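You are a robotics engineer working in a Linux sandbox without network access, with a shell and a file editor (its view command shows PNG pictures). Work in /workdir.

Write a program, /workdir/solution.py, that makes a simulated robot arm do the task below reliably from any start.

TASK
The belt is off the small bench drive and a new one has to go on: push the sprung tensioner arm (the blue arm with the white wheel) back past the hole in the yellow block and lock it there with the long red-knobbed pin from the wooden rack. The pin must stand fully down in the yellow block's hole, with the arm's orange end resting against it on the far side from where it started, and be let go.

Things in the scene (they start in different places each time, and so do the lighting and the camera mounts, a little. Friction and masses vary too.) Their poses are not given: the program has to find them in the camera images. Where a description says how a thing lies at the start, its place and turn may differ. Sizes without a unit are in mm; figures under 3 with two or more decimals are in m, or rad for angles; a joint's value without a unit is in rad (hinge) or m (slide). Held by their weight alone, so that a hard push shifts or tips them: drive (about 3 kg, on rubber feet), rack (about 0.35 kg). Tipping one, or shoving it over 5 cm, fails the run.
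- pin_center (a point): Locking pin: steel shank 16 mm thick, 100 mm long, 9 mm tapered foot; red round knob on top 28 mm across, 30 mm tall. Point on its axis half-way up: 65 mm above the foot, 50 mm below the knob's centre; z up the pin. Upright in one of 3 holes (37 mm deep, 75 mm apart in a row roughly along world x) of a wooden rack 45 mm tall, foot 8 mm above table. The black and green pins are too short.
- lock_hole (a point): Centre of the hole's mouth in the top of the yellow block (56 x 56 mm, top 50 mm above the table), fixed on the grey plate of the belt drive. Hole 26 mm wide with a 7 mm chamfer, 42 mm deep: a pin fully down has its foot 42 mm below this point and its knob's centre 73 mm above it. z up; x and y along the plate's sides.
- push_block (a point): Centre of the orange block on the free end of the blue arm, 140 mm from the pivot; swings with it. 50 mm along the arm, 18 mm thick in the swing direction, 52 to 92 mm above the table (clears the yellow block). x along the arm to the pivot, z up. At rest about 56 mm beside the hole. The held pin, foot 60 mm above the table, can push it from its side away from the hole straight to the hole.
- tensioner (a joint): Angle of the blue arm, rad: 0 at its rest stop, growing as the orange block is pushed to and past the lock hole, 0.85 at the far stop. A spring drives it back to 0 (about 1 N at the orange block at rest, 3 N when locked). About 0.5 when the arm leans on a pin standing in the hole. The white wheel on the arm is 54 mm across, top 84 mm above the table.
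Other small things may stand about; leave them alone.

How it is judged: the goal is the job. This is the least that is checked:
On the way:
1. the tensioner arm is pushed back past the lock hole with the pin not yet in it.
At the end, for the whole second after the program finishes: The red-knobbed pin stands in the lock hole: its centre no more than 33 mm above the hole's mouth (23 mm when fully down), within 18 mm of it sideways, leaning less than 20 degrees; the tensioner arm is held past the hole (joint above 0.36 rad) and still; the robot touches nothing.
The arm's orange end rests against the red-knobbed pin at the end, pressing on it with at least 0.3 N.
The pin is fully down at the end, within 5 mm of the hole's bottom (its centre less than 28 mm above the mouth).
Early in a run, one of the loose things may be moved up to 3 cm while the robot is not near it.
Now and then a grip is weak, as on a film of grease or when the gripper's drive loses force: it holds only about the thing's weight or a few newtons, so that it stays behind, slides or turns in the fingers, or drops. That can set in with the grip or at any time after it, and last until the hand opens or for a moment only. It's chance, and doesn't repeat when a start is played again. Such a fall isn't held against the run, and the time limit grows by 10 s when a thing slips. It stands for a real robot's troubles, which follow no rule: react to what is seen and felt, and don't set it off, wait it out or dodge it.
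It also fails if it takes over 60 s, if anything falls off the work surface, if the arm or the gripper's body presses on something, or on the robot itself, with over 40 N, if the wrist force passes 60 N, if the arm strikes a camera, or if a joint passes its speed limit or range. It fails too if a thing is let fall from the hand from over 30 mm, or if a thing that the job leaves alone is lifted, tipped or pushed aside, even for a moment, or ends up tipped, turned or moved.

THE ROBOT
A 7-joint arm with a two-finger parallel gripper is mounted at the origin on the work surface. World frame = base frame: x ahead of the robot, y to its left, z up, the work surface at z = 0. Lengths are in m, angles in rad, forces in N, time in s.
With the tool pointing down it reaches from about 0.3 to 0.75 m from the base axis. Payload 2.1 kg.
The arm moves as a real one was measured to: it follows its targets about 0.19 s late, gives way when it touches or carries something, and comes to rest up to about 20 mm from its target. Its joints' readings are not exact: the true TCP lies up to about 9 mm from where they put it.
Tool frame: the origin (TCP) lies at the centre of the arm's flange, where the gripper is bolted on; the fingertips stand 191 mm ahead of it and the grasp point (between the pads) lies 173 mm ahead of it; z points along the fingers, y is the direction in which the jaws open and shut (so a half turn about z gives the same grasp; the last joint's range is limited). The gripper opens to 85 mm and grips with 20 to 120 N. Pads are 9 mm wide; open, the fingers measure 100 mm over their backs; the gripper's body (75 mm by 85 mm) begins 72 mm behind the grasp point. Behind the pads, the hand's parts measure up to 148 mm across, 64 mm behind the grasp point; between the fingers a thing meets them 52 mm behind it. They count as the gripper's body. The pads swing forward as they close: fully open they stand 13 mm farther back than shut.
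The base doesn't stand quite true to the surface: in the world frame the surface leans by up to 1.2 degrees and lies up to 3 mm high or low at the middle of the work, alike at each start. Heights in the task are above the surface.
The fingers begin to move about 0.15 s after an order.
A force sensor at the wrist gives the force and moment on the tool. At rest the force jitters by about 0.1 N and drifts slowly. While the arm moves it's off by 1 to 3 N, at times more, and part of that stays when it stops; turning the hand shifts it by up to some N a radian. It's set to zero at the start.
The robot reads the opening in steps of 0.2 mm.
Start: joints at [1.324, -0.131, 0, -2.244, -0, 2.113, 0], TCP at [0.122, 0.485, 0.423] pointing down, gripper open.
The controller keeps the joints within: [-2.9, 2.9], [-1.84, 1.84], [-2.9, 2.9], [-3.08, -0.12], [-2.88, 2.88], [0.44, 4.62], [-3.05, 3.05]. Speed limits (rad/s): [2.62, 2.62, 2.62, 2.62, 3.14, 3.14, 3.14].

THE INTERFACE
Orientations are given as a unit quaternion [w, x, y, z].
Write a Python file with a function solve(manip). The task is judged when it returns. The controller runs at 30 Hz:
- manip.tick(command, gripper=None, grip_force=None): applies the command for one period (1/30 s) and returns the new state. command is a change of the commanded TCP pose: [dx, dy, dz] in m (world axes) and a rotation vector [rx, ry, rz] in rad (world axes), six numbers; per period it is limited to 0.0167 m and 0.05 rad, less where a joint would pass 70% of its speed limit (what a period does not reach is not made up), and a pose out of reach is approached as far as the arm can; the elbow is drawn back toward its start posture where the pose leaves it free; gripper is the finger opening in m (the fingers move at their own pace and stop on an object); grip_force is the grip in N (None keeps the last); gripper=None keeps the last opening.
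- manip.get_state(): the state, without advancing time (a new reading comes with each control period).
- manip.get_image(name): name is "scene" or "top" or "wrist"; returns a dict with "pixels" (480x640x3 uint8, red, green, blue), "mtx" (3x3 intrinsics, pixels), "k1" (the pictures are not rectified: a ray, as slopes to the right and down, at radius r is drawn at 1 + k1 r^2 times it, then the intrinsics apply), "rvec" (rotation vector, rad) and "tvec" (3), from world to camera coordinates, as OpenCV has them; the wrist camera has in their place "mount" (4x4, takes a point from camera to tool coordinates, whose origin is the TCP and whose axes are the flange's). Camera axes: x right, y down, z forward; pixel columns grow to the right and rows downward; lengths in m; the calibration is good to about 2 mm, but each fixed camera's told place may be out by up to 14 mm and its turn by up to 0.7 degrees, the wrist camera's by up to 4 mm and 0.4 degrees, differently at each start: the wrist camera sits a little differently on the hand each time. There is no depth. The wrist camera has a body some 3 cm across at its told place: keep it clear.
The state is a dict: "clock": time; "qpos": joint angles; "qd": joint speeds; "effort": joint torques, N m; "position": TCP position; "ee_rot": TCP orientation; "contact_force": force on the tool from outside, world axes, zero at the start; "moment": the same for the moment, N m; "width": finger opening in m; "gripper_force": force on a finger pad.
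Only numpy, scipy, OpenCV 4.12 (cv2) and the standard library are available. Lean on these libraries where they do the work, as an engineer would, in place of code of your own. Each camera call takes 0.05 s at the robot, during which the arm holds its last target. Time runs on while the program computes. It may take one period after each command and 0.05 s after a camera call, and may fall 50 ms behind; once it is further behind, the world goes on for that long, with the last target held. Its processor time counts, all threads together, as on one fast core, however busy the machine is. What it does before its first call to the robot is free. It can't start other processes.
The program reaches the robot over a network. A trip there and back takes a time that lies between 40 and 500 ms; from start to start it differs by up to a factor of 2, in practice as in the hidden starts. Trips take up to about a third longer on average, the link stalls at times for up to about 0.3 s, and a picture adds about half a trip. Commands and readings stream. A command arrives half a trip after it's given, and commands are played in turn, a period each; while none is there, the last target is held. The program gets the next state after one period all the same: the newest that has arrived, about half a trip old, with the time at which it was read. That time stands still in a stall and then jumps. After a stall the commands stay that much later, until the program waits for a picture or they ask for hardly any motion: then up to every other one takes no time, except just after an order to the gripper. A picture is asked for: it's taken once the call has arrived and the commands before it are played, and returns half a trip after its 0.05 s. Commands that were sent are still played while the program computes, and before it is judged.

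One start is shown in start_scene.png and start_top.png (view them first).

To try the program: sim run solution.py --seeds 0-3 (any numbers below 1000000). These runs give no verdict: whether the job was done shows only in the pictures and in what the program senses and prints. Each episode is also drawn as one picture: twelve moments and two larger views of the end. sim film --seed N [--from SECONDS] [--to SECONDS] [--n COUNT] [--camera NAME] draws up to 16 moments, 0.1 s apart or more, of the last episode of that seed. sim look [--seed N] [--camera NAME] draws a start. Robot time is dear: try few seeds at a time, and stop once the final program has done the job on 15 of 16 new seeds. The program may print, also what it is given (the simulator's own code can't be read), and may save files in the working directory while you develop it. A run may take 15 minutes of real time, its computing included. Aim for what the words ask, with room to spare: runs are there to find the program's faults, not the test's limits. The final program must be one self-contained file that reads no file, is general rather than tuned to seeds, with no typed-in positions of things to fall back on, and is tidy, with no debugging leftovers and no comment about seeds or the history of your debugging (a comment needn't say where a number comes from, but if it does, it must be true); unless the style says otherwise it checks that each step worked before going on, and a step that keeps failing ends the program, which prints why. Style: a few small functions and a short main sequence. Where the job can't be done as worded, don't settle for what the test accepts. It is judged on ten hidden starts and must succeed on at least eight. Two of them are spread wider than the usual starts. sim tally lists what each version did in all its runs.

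View /workdir/start_scene.png

View /workdir/start_top.png

```bash
cd /workdir; ls -la; sim --help; sim run --help; sim look --help; sim film --help; nproc; python3 -c "import cv2,scipy;print(cv2.__version__,scipy.__version__)"
```

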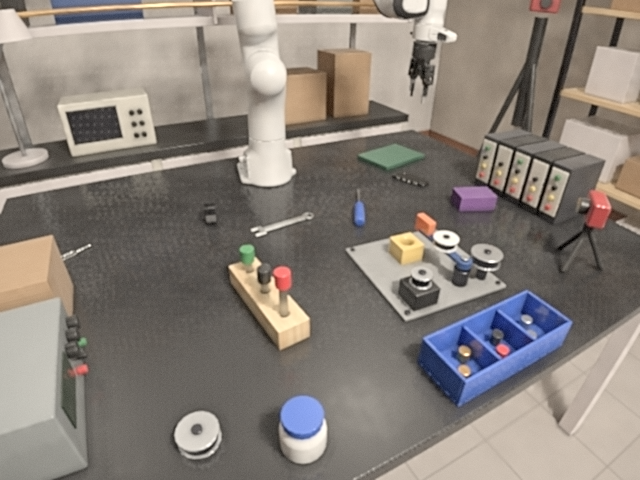

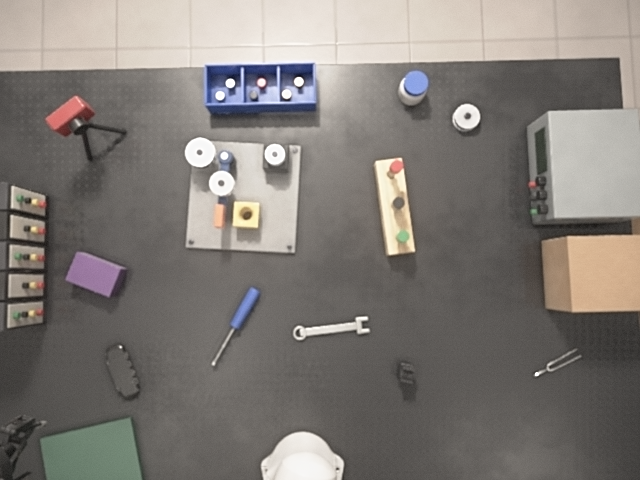

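```text
total 820
drwxr-xr-x  3 agent agent   4096 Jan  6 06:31 .
drwxr-xr-x 23 root  root    4096 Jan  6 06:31 ..
drwxr-xr-x  2 agent agent   4096 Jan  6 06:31 pics
-rw-r--r--  1 agent agent 439758 Jan  1  1970 start_scene.png
-rw-r--r--  1 agent agent 381082 Jan  1  1970 start_top.png
usage: sim [-h] {run,look,film,tally} ...

positional arguments:
  {run,look,film,tally}

options:
  -h, --help            show this help message and exit
usage: sim run [-h] [--seeds SEEDS] [--film] program

positional arguments:
  program

options:
  -h, --help     show this help message and exit
  --seeds SEEDS
  --film
usage: sim look [-h] [--seed SEED] [--camera CAMERA]

options:
  -h, --help       show this help message and exit
  --seed SEED
  --camera CAMERA
usage: sim film [-h] [--seed SEED] [--from START] [--to STOP] [--n N]
                [--camera CAMERA]

options:
  -h, --help       show this help message and exit
  --seed SEED
  --from START
  --to STOP
  --n N
  --camera CAMERA
4
4.12.0 1.16.1
```

```bash
cd /workdir; ls pics; for s in 1 2 3 4; do sim look --seed $s --camera top; done; sim look --seed 1 --camera wrist; sim look --seed 1; ls pics; sim tally
```

```text
picture: /workdir/pics/look_1.png
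picture: /workdir/pics/look_2.png
picture: /workdir/pics/look_3.png
picture: /workdir/pics/look_4.png
picture: /workdir/pics/look_5.png
picture: /workdir/pics/look_6.png
look_1.png
look_2.png
look_3.png
look_4.png
look_5.png
look_6.png
no runs yet
```

```bash
cd /workdir; python3 -c "
import cv2,numpy as np
I=[cv2.imread(f'pics/look_{i}.png') for i in range(1,7)]
print([i.shape for i in I])
cv2.imwrite('m.png',np.vstack([np.hstack(I[i:i+2]) for i in (0,2,4)]))"
```

View /workdir/m.png

```text
[(480, 640, 3), (480, 640, 3), (480, 640, 3), (480, 640, 3), (480, 640, 3), (480, 640, 3)]
```

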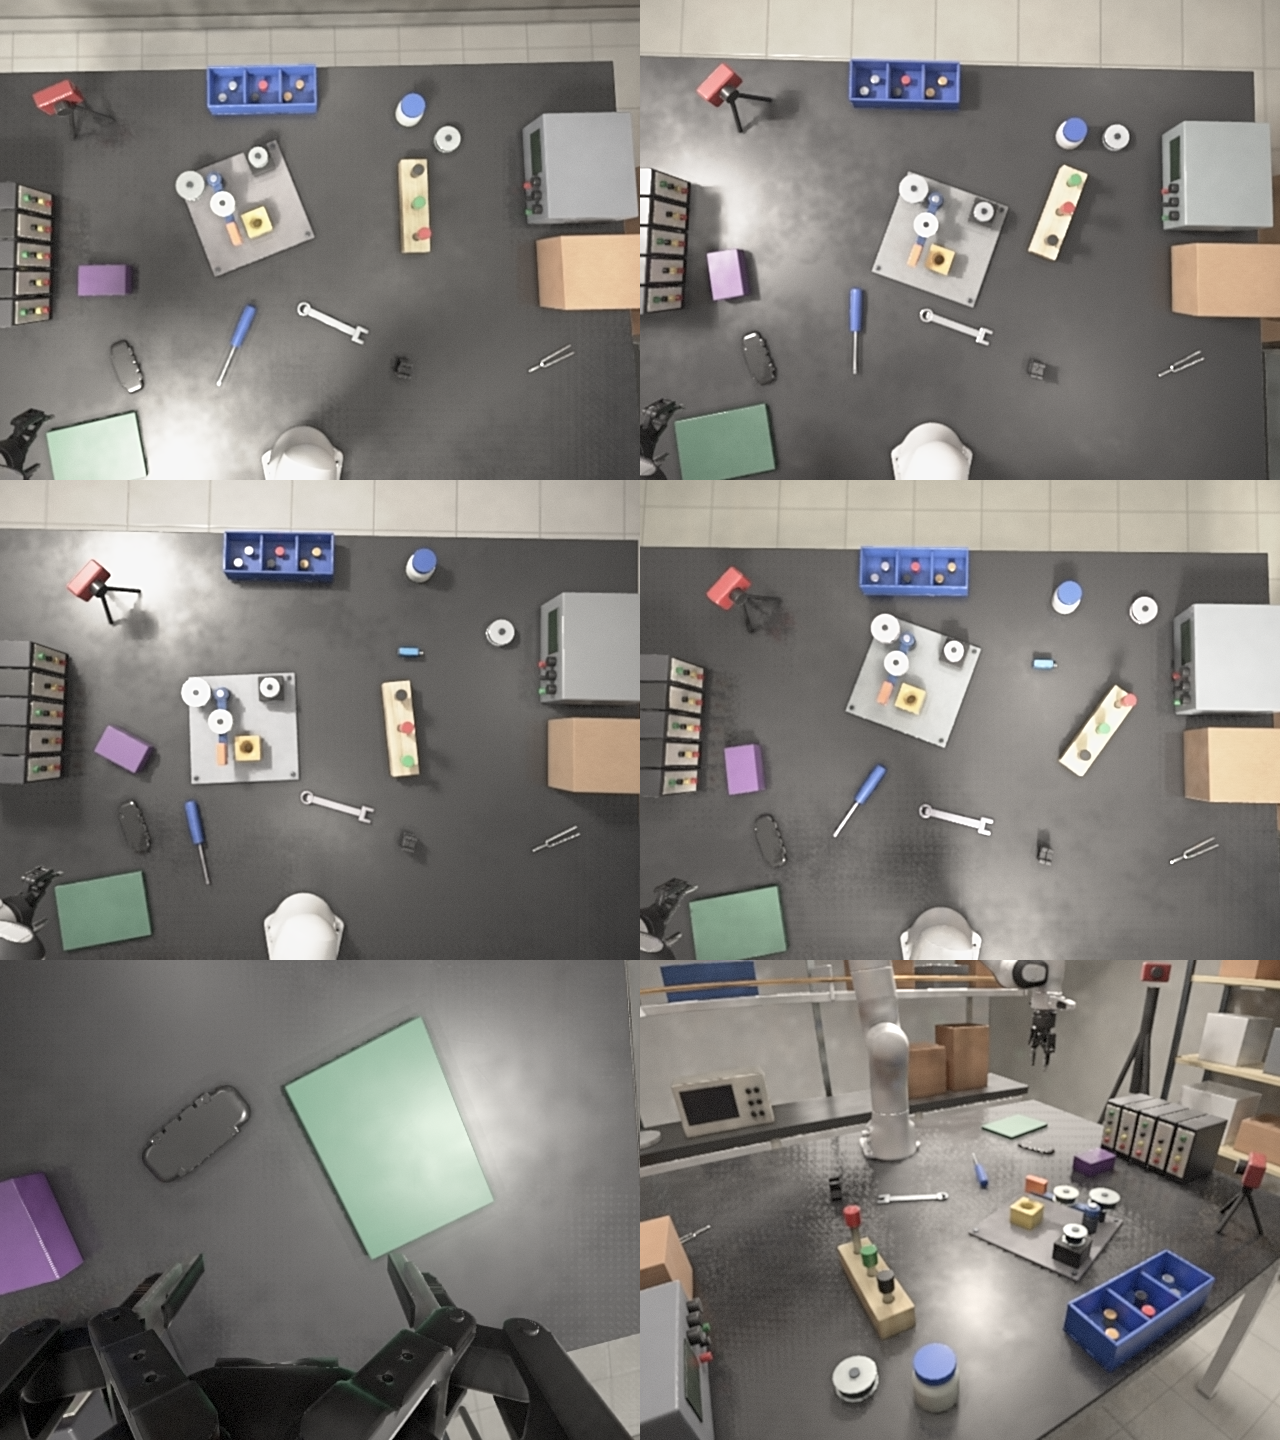

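```bash
cd /workdir; mkdir -p data; cat > explore.py <<'E'
import numpy as np, pickle, cv2, time
from scipy.spatial.transform import Rotation as R
def solve(m):
    log=[];ims=[]
    s=m.get_state(); print(s)
    rot=lambda s:R.from_quat(s['ee_rot'],scalar_first=True)
    P=np.array(s['position']);Q=rot(s)
    def snap(n):
        i=m.get_image(n); ims.append((n,i,m.get_state())); print(n,m.get_state()['clock'])
    for n in ('top','scene','wrist'):
        snap(n); print({k:v for k,v in ims[-1][1].items() if k!='pixels'})
    def go(p,q,T,w=30):
        nonlocal P,Q
        n=int(T*30);d=np.array(p)-P;r=(q*Q.inv()).as_rotvec()
        u=np.linspace(0,1,n+1);u=u*u*(3-2*u)
        for k in list(np.diff(u))+[0]*w:
            s=m.tick(np.r_[d*k,r*k]);P=P+d*k;log.append((P.copy(),s))
        Q=q
        print(p,np.round(s['position']-P,4),np.round((rot(s)*Q.inv()).as_rotvec(),3),np.round(s['contact_force'],2),np.round(s['qpos'],2))
    D=R.from_euler('x',np.pi)
    go([.45,.1,.48],D,2.5);snap('wrist');snap('top')
    go([.5,.1,.40],D,1);snap('wrist')
    go([.5,-.2,.42],D,1.5);snap('wrist')
    go([.45,-.2,.42],D,1);snap('wrist')
    go([.455,-.2,.42],D,.3)
    go([.46,-.2,.42],D,.3)
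    go([.465,-.2,.42],D,.3)
    go([.465,-.195,.42],D,.3)
    go([.465,-.19,.42],D,.3)
    go([.465,-.19,.415],D,.3)
    go([.465,-.19,.41],D,.3)
    for k in range(40): s=m.tick(np.zeros(6),gripper=0.028)
    snap('wrist');print(s)
    pickle.dump((log,ims),open('data/explore.pkl','wb'))
E
sim run explore.py --seeds 1
```

```text
seed 1: ran (23.49 s)
  peaks (forces smoothed over 0.04 s; joint_speed as a share of its limit): {'wrist_N': 1.04, 'joint_speed': 0.19}
  printed:
    {'clock': 0.0, 'qpos': array([ 1.32402030e+00, -1.28376474e-01, -1.46195306e-05, -2.24490114e+00,
            1.02198051e-05,  2.11268831e+00, -1.55061268e-05]), 'qd': array([-0.00066749, -0.00031082,  0.00079175,  0.00023012,  0.00031669,
            0.0010396 ,  0.00053105]), 'effort': array([ 3.23455689e-01, -2.71727057e+01,  2.52612515e-01,  2.34307081e+01,
            6.89687881e-01,  2.48130980e+00, -1.54284040e-02]), 'position': array([0.12214593, 0.48484975, 0.42080401]), 'ee_rot': array([ 0.0011749 ,  0.78875804,  0.6147008 , -0.00151626]), 'contact_force': array([0., 0., 0.]), 'moment': array([ 0.00285476, -0.00653157,  0.00193243]), 'gripper_force': 0.0, 'width': 0.085466}
    top 0.1417
    {'mtx': array([[515.47692121,   0.        , 317.2266256 ],
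           [  0.        , 515.47692121, 234.89498876],
           [  0.        ,   0.        ,   1.        ]]), 'k1': 0.010546515968671446, 'rvec': array([ 2.14527235, -2.18943972,  0.08619795]), 'tvec': array([-0.01683325,  0.51138174,  1.21128008])}
    scene 0.3333
    {'mtx': array([[393.60976716,   0.        , 327.88739321],
           [  0.        , 393.60976716, 234.92864891],
           [  0.        ,   0.        ,   1.        ]]), 'k1': -0.08614217409566068, 'rvec': array([ 1.86593454,  1.05613732, -0.58177769]), 'tvec': array([-0.24186208, -0.15255861,  1.26983837])}
    wrist 0.525
    {'mtx': array([[368.63920248,   0.        , 317.83188899],
           [  0.        , 368.63920248, 234.08770328],
           [  0.        ,   0.        ,   1.        ]]), 'k1': -0.013782405413288701, 'mount': array([[ 1.28916713e-04,  9.65994593e-01,  2.58562235e-01,
            -7.20176267e-02],
           [-9.99999979e-01,  1.65454479e-04, -1.19551183e-04,
            -7.16423539e-03],
           [-1.58266076e-04, -2.58562214e-01,  9.65994594e-01,
             2.00703882e-02],
           [ 0.00000000e+00,  0.00000000e+00,  0.00000000e+00,
             1.00000000e+00]])}
    [0.45, 0.1, 0.48] [-0.0037 -0.0014 -0.0046] [ 0.004 -0.021  0.015] [-5.87  0.16 -0.23] [ 0.5  -0.32 -0.26 -2.29 -0.09  2.    0.28]
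    wrist 4.225
    top 4.4083
    [0.5, 0.1, 0.4] [-0.0054  0.0003 -0.003 ] [-0.014  0.003 -0.014] [-5.72  0.24  0.08] [ 0.36 -0.09 -0.16 -2.26 -0.03  2.17  0.24]
    wrist 6.6083
    [0.5, -0.2, 0.42] [-0.0043  0.0032 -0.0039] [-0.016 -0.015 -0.014] [-5.63  0.18  0.06] [-0.11 -0.03 -0.27 -2.15 -0.02  2.14 -0.35]
    wrist 9.3167
    [0.45, -0.2, 0.42] [ 0.0066 -0.0009 -0.0045] [ 0.001 -0.002 -0.019] [-5.39  0.22 -0.1 ] [-0.26 -0.13 -0.15 -2.26 -0.02  2.13 -0.38]
    wrist 11.5167
    [0.455, -0.2, 0.42] [ 0.0022  0.0007 -0.0042] [-0.005 -0.    -0.016] [-5.43  0.21  0.21] [-0.3  -0.13 -0.11 -2.26 -0.02  2.13 -0.38]
    [0.46, -0.2, 0.42] [-0.0021  0.0022 -0.004 ] [-0.009  0.001 -0.013] [-5.35  0.17 -0.06] [-0.33 -0.13 -0.08 -2.26 -0.02  2.13 -0.38]
    [0.465, -0.2, 0.42] [-0.0052  0.0035 -0.0031] [-0.01  -0.001 -0.011] [-5.53  0.07 -0.06] [-0.34 -0.13 -0.06 -2.25 -0.02  2.13 -0.38]
    [0.465, -0.195, 0.42] [-0.0036  0.0023 -0.003 ] [-0.01  -0.001 -0.005] [-5.61  0.13  0.13] [-0.35 -0.13 -0.04 -2.25 -0.02  2.13 -0.38]
    [0.465, -0.19, 0.42] [-0.002   0.0012 -0.003 ] [-0.009 -0.002  0.002] [-5.47  0.05 -0.04] [-0.35 -0.13 -0.03 -2.25 -0.01  2.13 -0.38]
    [0.465, -0.19, 0.415] [-0.0016  0.001  -0.0008] [-0.007  0.004  0.002] [-5.15 -0.18  0.1 ] [-0.35 -0.12 -0.03 -2.25 -0.01  2.13 -0.38]
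    [0.465, -0.19, 0.41] [-0.001   0.0008  0.0002] [-0.004  0.011  0.002] [-5.56 -0.06  0.07] [-0.35 -0.11 -0.03 -2.25 -0.01  2.13 -0.38]
    wrist 22.15
    {'clock': 21.95, 'qpos': array([-0.35419891, -0.11269372, -0.03151921, -2.25472485, -0.0132392 ,
            2.13319525, -0.3800287 ]), 'qd': array([ 7.37016649e-05,  4.72414183e-04,  1.24048603e-04, -3.17936224e-04,
           -6.63900726e-04,  1.26781469e-04,  4.60373719e-04]), 'effort': array([ -1.69963899, -27.62271406,   1.06750599,  23.45481249,
             1.30882057,   2.93398655,  -0.08198066]), 'position': array([ 0.46403557, -0.18923609,  0.41023066]), 'ee_rot': array([ 1.87839912e-03,  9.99982545e-01,  8.17633040e-04, -5.54190261e-03]), 'contact_force': array([-5.33237674e+00, -5.11803349e-03,  4.94706422e-02]), 'moment': array([ 0.02860153, -0.00271818, -0.02684263]), 'gripper_force': 0.0, 'width': 0.027935}
seed 1 drawn, picture: /workdir/pics/film_1_1.png
1 run
```

```bash
cd /workdir; python3 -c "
import cv2,numpy as np,pickle
log,ims=pickle.load(open('data/explore.pkl','rb'))
I=[ims[k][1]['pixels'][...,::-1] for k in (3,4,5,6,7,8)]
cv2.imwrite('m.png',np.vstack([np.hstack(I[i:i+2]) for i in (0,2,4)]))
for P,s in log[105:170:3]: print(round(s['clock'],2),np.round(P,4),np.round(s['position'],4),np.round(s['contact_force'],2))
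for k in (0,1):
  i=ims[k][1];Rm=cv2.Rodrigues(i['rvec'])[0];print(-Rm.T@i['tvec'])
"
```

View /workdir/m.png

```text
4.45 [0.4502 0.1    0.4797] [0.4462 0.0989 0.4753] [-5.74  0.2  -0.21]
4.55 [0.4524 0.1    0.4761] [0.4463 0.0989 0.4754] [-5.53  0.27 -0.23]
4.65 [0.4569 0.1    0.469 ] [0.4463 0.0989 0.4753] [-5.53 -0.   -0.04]
4.75 [0.463  0.1    0.4593] [0.4465 0.0988 0.4747] [-5.48  0.43  0.32]
4.84 [0.47  0.1   0.448] [0.4472 0.0986 0.4724] [-5.37  0.36  0.61]
4.95 [0.4775 0.1    0.436 ] [0.4498 0.0984 0.4666] [-6.43 -0.54  0.39]
5.05 [0.4848 0.1    0.4244] [0.4549 0.0987 0.4583] [-6.72 -0.01  0.51]
5.14 [0.4912 0.1    0.414 ] [0.4609 0.099  0.4482] [-5.28 -0.24  0.97]
5.24 [0.4963 0.1    0.4059] [0.468  0.0993 0.4354] [-5.25  1.17 -0.7 ]
5.35 [0.4994 0.1    0.401 ] [0.4758 0.0994 0.4217] [-5.78 -0.86  0.07]
5.45 [0.5 0.1 0.4] [0.4824 0.0994 0.4106] [-5.02  0.2  -0.47]
5.55 [0.5 0.1 0.4] [0.4879 0.0995 0.4021] [-4.6   0.    0.12]
5.65 [0.5 0.1 0.4] [0.4916 0.0997 0.3969] [-4.94  0.29 -0.85]
5.75 [0.5 0.1 0.4] [0.4934 0.1    0.3951] [-5.29  0.74 -0.21]
5.85 [0.5 0.1 0.4] [0.494  0.1002 0.3956] [-5.64  0.25  0.15]
5.94 [0.5 0.1 0.4] [0.4944 0.1003 0.3964] [-5.86  0.37  0.22]
6.05 [0.5 0.1 0.4] [0.4946 0.1004 0.3968] [-5.61  0.32  0.21]
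6.15 [0.5 0.1 0.4] [0.4946 0.1003 0.3969] [-5.69  0.32  0.09]
6.25 [0.5 0.1 0.4] [0.4946 0.1003 0.3969] [-5.72  0.39  0.21]
6.35 [0.5 0.1 0.4] [0.4946 0.1003 0.3969] [-5.74  0.16 -0.11]
6.64 [0.5    0.0996 0.4   ] [0.4946 0.1003 0.397 ] [-5.8   0.27  0.13]
6.75 [0.5    0.0933 0.4004] [0.4946 0.1003 0.397 ] [-5.65  0.4   0.15]
[ 0.39626359 -0.04258493  1.25305857]
[ 1.12225754 -0.42625497  0.50309602]
```

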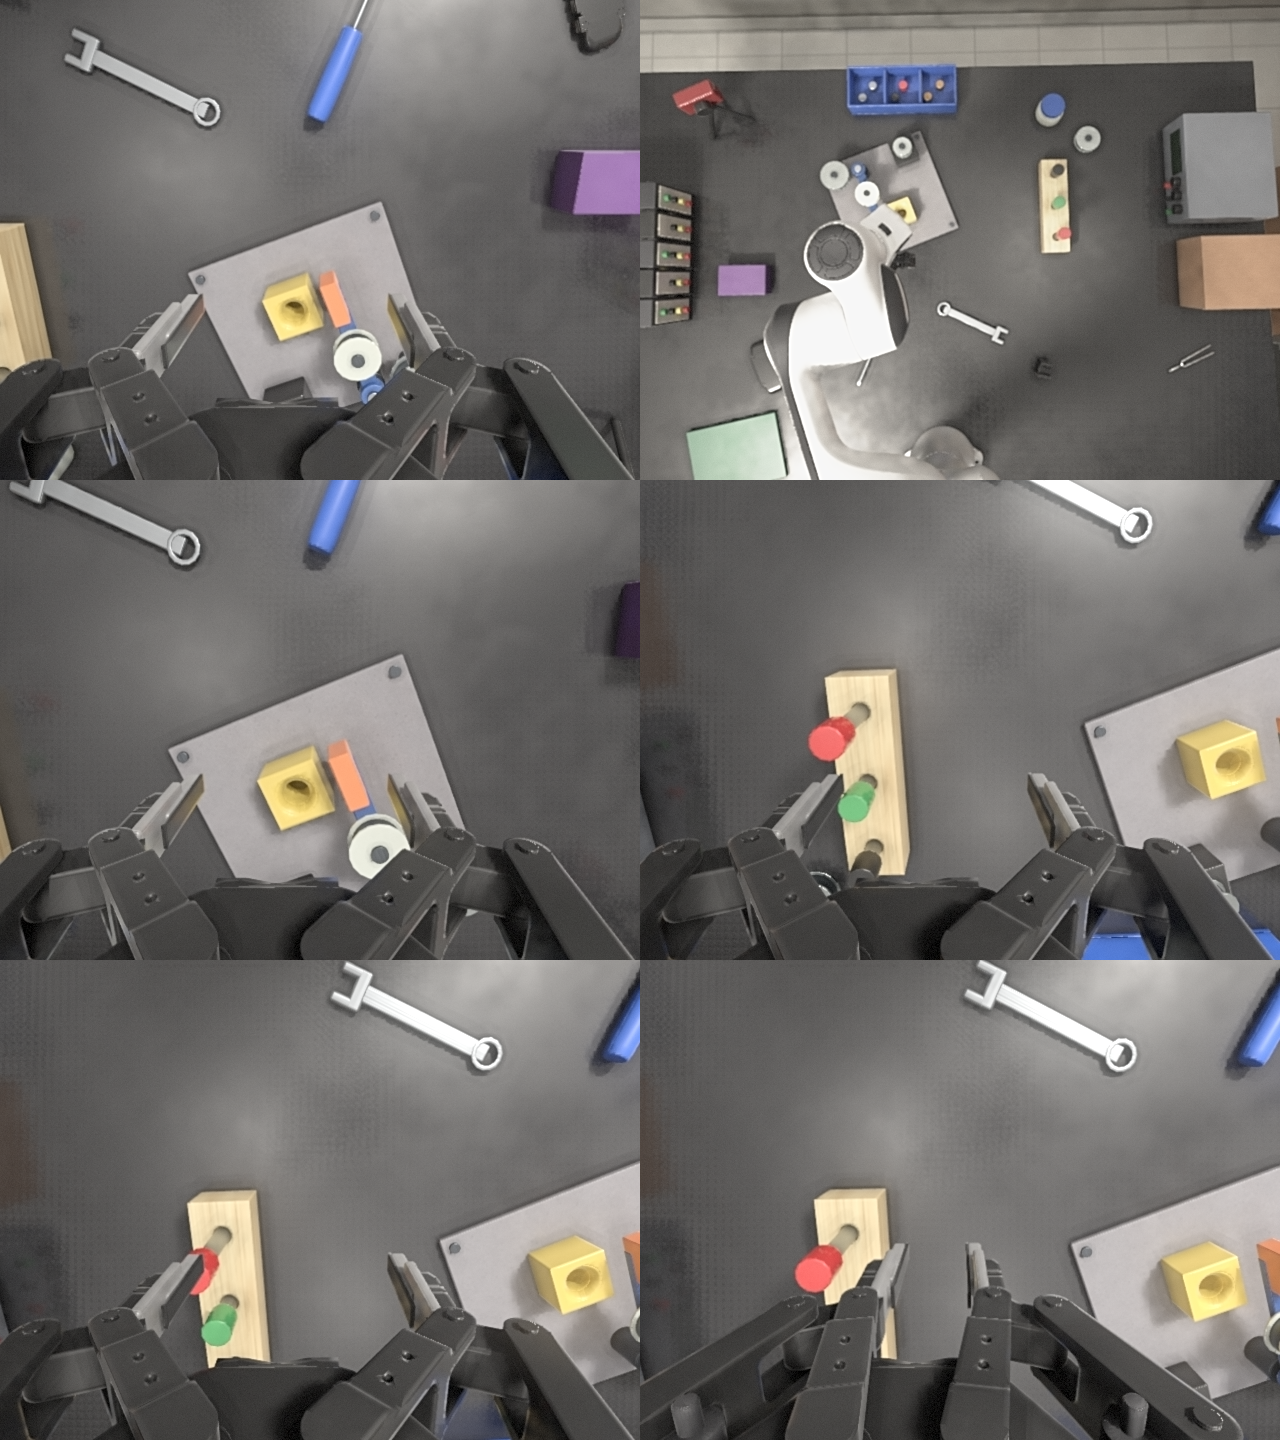

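```bash
cd /workdir; for s in $(seq 5 20); do sim look --seed $s --camera top >/dev/null; done; python3 -c "
import cv2,numpy as np
I=[cv2.imread(f'pics/look_{i}.png')[60:330,130:530] for i in range(7,23)]
cv2.imwrite('m.png',np.vstack([np.hstack(I[i:i+4]) for i in (0,4,8,12)]))
import pickle
log,ims=pickle.load(open('data/explore.pkl','rb'))
a=ims[5][1]['pixels'][240:380,230:420,::-1];b=ims[8][1]['pixels'][210:350,120:310,::-1]
cv2.imwrite('m2.png',cv2.resize(np.hstack([a,b]),None,fx=4,fy=4,interpolation=cv2.INTER_NEAREST))
"
```

View /workdir/m.png

View /workdir/m2.png

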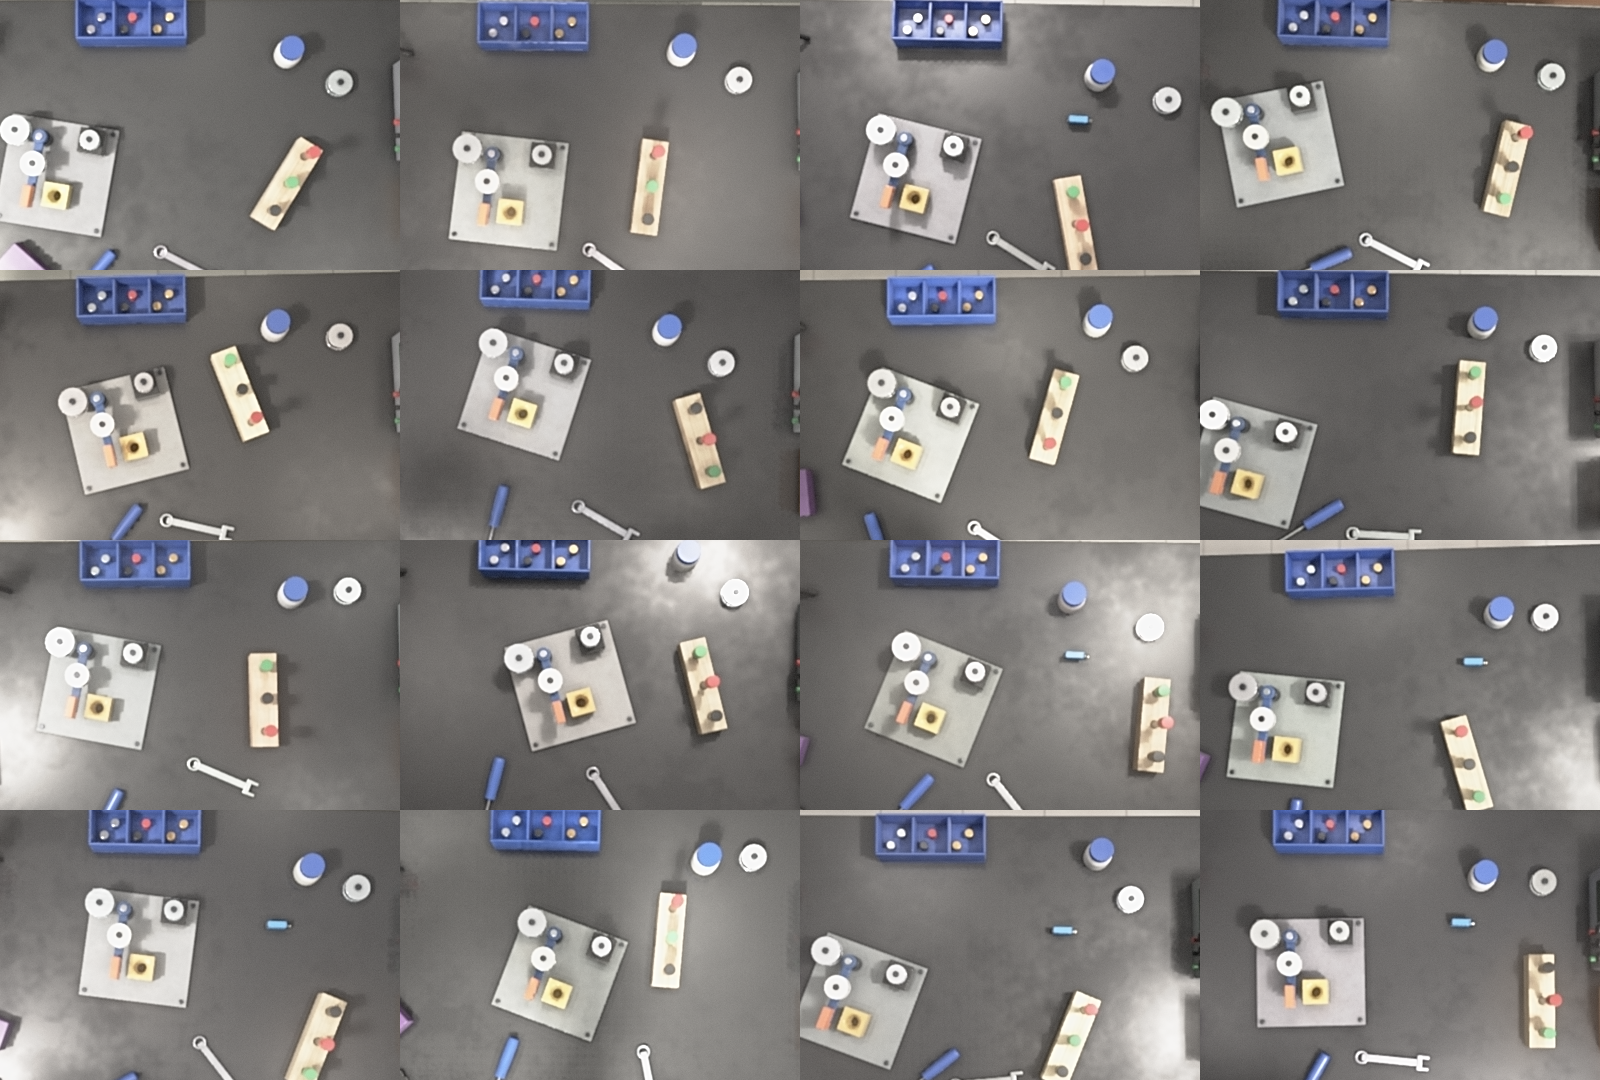

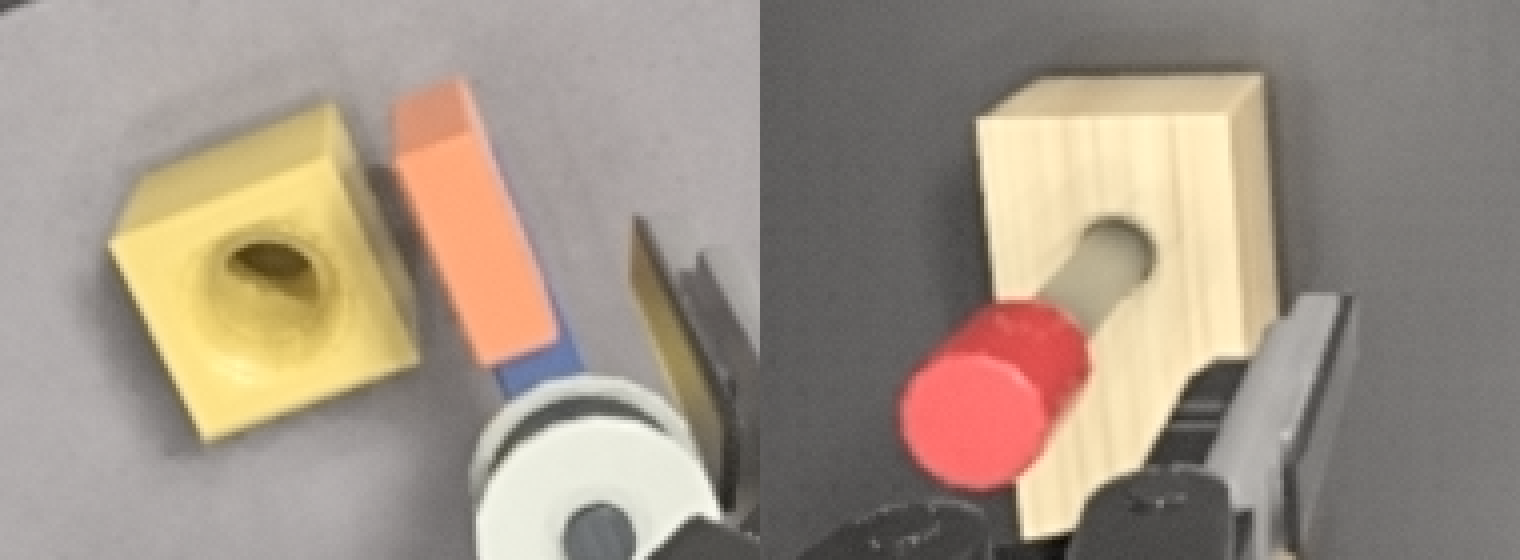

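```bash
cd /workdir; cat > hs.py <<'E'
import cv2,numpy as np
C={'red':((170,4),70,70),'orange':((5,15),80,90),'yellow':((20,32),85,70)}
out=[]
for i in [1,2,3,4]+list(range(7,23)):
    im=cv2.imread(f'pics/look_{i}.png');h=cv2.cvtColor(im,cv2.COLOR_BGR2HSV);v=im//3
    print(i)
    for n,((a,b),s,vv) in C.items():
        m=(((h[...,0].astype(int)-a)%180<=(b-a)%180)&(h[...,1]>s)&(h[...,2]>vv)).astype(np.uint8)
        v[m>0]={'red':(0,0,255),'orange':(255,128,0),'yellow':(0,255,255)}[n]
        N,L,S,c=cv2.connectedComponentsWithStats(m)
        print('  ',n,[(int(S[k,4]),tuple(c[k].astype(int).tolist()),tuple(np.median((h[L==k].astype(int)+[20,0,0])%[180,256,256]-[20,0,0],0).astype(int).tolist())) for k in range(1,N) if S[k,4]>45 and 100<c[k,0]<520])
    out.append(v[40:340,120:520])
cv2.imwrite('m.png',np.vstack([np.hstack(out[i:i+4]) for i in range(0,20,4)]))
E
python3 hs.py
```

View /workdir/m.png

```text
1
   red [(96, (425, 232), (2, 108, 217))]
   orange [(50, (237, 233), (13, 83, 237)), (74, (421, 233), (8, 92, 195))]
   yellow [(134, (254, 222), (22, 111, 175))]
2
   red [(46, (265, 79), (-5, 93, 220)), (94, (428, 207), (2, 119, 216))]
   orange [(59, (424, 209), (7, 92, 213))]
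   yellow []
3
   red [(50, (279, 70), (-3, 83, 231)), (89, (407, 247), (2, 116, 219))]
   orange [(62, (404, 248), (7, 90, 206)), (118, (222, 274), (13, 86, 245))]
   yellow []
4
   red [(104, (490, 218), (2, 83, 246))]
   orange [(128, (244, 212), (11, 92, 245))]
   yellow [(90, (268, 218), (21, 91, 228))]
7
   red [(47, (261, 77), (-4, 96, 224)), (133, (444, 211), (2, 110, 228))]
   orange [(73, (160, 255), (11, 97, 178))]
   yellow [(123, (183, 255), (22, 117, 172))]
8
   red [(51, (264, 81), (-4, 96, 212)), (71, (388, 211), (3, 93, 241))]
   orange [(57, (384, 211), (7, 87, 219))]
   yellow []
9
   red [(113, (412, 284), (2, 118, 223))]
   orange [(153, (217, 257), (12, 91, 243)), (64, (408, 285), (7, 90, 209))]
   yellow [(92, (242, 256), (21, 93, 221))]
10
   red [(56, (264, 76), (-4, 95, 212)), (132, (457, 192), (2, 106, 232))]
   orange [(136, (136, 46), (12, 105, 93)), (172, (278, 50), (12, 104, 93)), (103, (335, 53), (12, 104, 92)), (160, (191, 228), (13, 93, 244))]
   yellow [(154, (217, 221), (22, 99, 207))]
11
   red [(49, (262, 84), (-4, 95, 201)), (72, (386, 206), (3, 120, 212))]
   orange [(53, (385, 208), (6, 97, 205)), (65, (242, 245), (13, 84, 239))]
   yellow []
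12
   red [(118, (440, 228), (2, 100, 214))]
   orange [(137, (226, 198), (12, 88, 245)), (71, (433, 229), (7, 91, 184))]
   yellow [(107, (250, 203), (21, 106, 175))]
13
   red [(59, (379, 232), (3, 102, 236))]
   orange [(49, (378, 232), (6, 91, 218)), (139, (209, 238), (13, 89, 247))]
   yellow [(76, (235, 244), (21, 95, 229))]
14
   red [(50, (264, 79), (-4, 97, 187)), (82, (407, 191), (2, 106, 220))]
   orange [(46, (403, 192), (7, 96, 188)), (223, (147, 272), (10, 107, 222))]
   yellow [(306, (175, 273), (22, 93, 238))]
15
   red [(91, (400, 250), (2, 109, 226))]
   orange []
   yellow []
16
   red [(48, (265, 67), (-4, 94, 222)), (117, (443, 200), (2, 96, 236))]
   orange [(142, (288, 232), (11, 92, 243))]
   yellow [(84, (310, 220), (21, 90, 229))]
17
   red []
   orange [(128, (234, 233), (10, 88, 246))]
   yellow [(81, (260, 236), (21, 100, 178))]
18
   red [(48, (271, 88), (-4, 92, 213)), (71, (391, 250), (2, 98, 234))]
   orange [(196, (187, 271), (10, 100, 238))]
   yellow [(148, (215, 269), (22, 97, 226))]
19
   red [(49, (275, 73), (-5, 99, 223)), (137, (458, 294), (2, 95, 232))]
   orange [(51, (454, 290), (7, 91, 215))]
   yellow []
20
   red [(61, (407, 149), (3, 74, 245))]
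   orange [(89, (261, 238), (14, 86, 247))]
   yellow [(127, (286, 243), (21, 103, 183))]
21
   red []
   orange [(199, (154, 268), (10, 99, 239))]
   yellow [(136, (181, 271), (21, 92, 228))]
22
   red [(124, (486, 249), (2, 103, 224))]
   orange [(114, (218, 246), (14, 88, 247))]
   yellow [(116, (245, 242), (22, 98, 213))]
```

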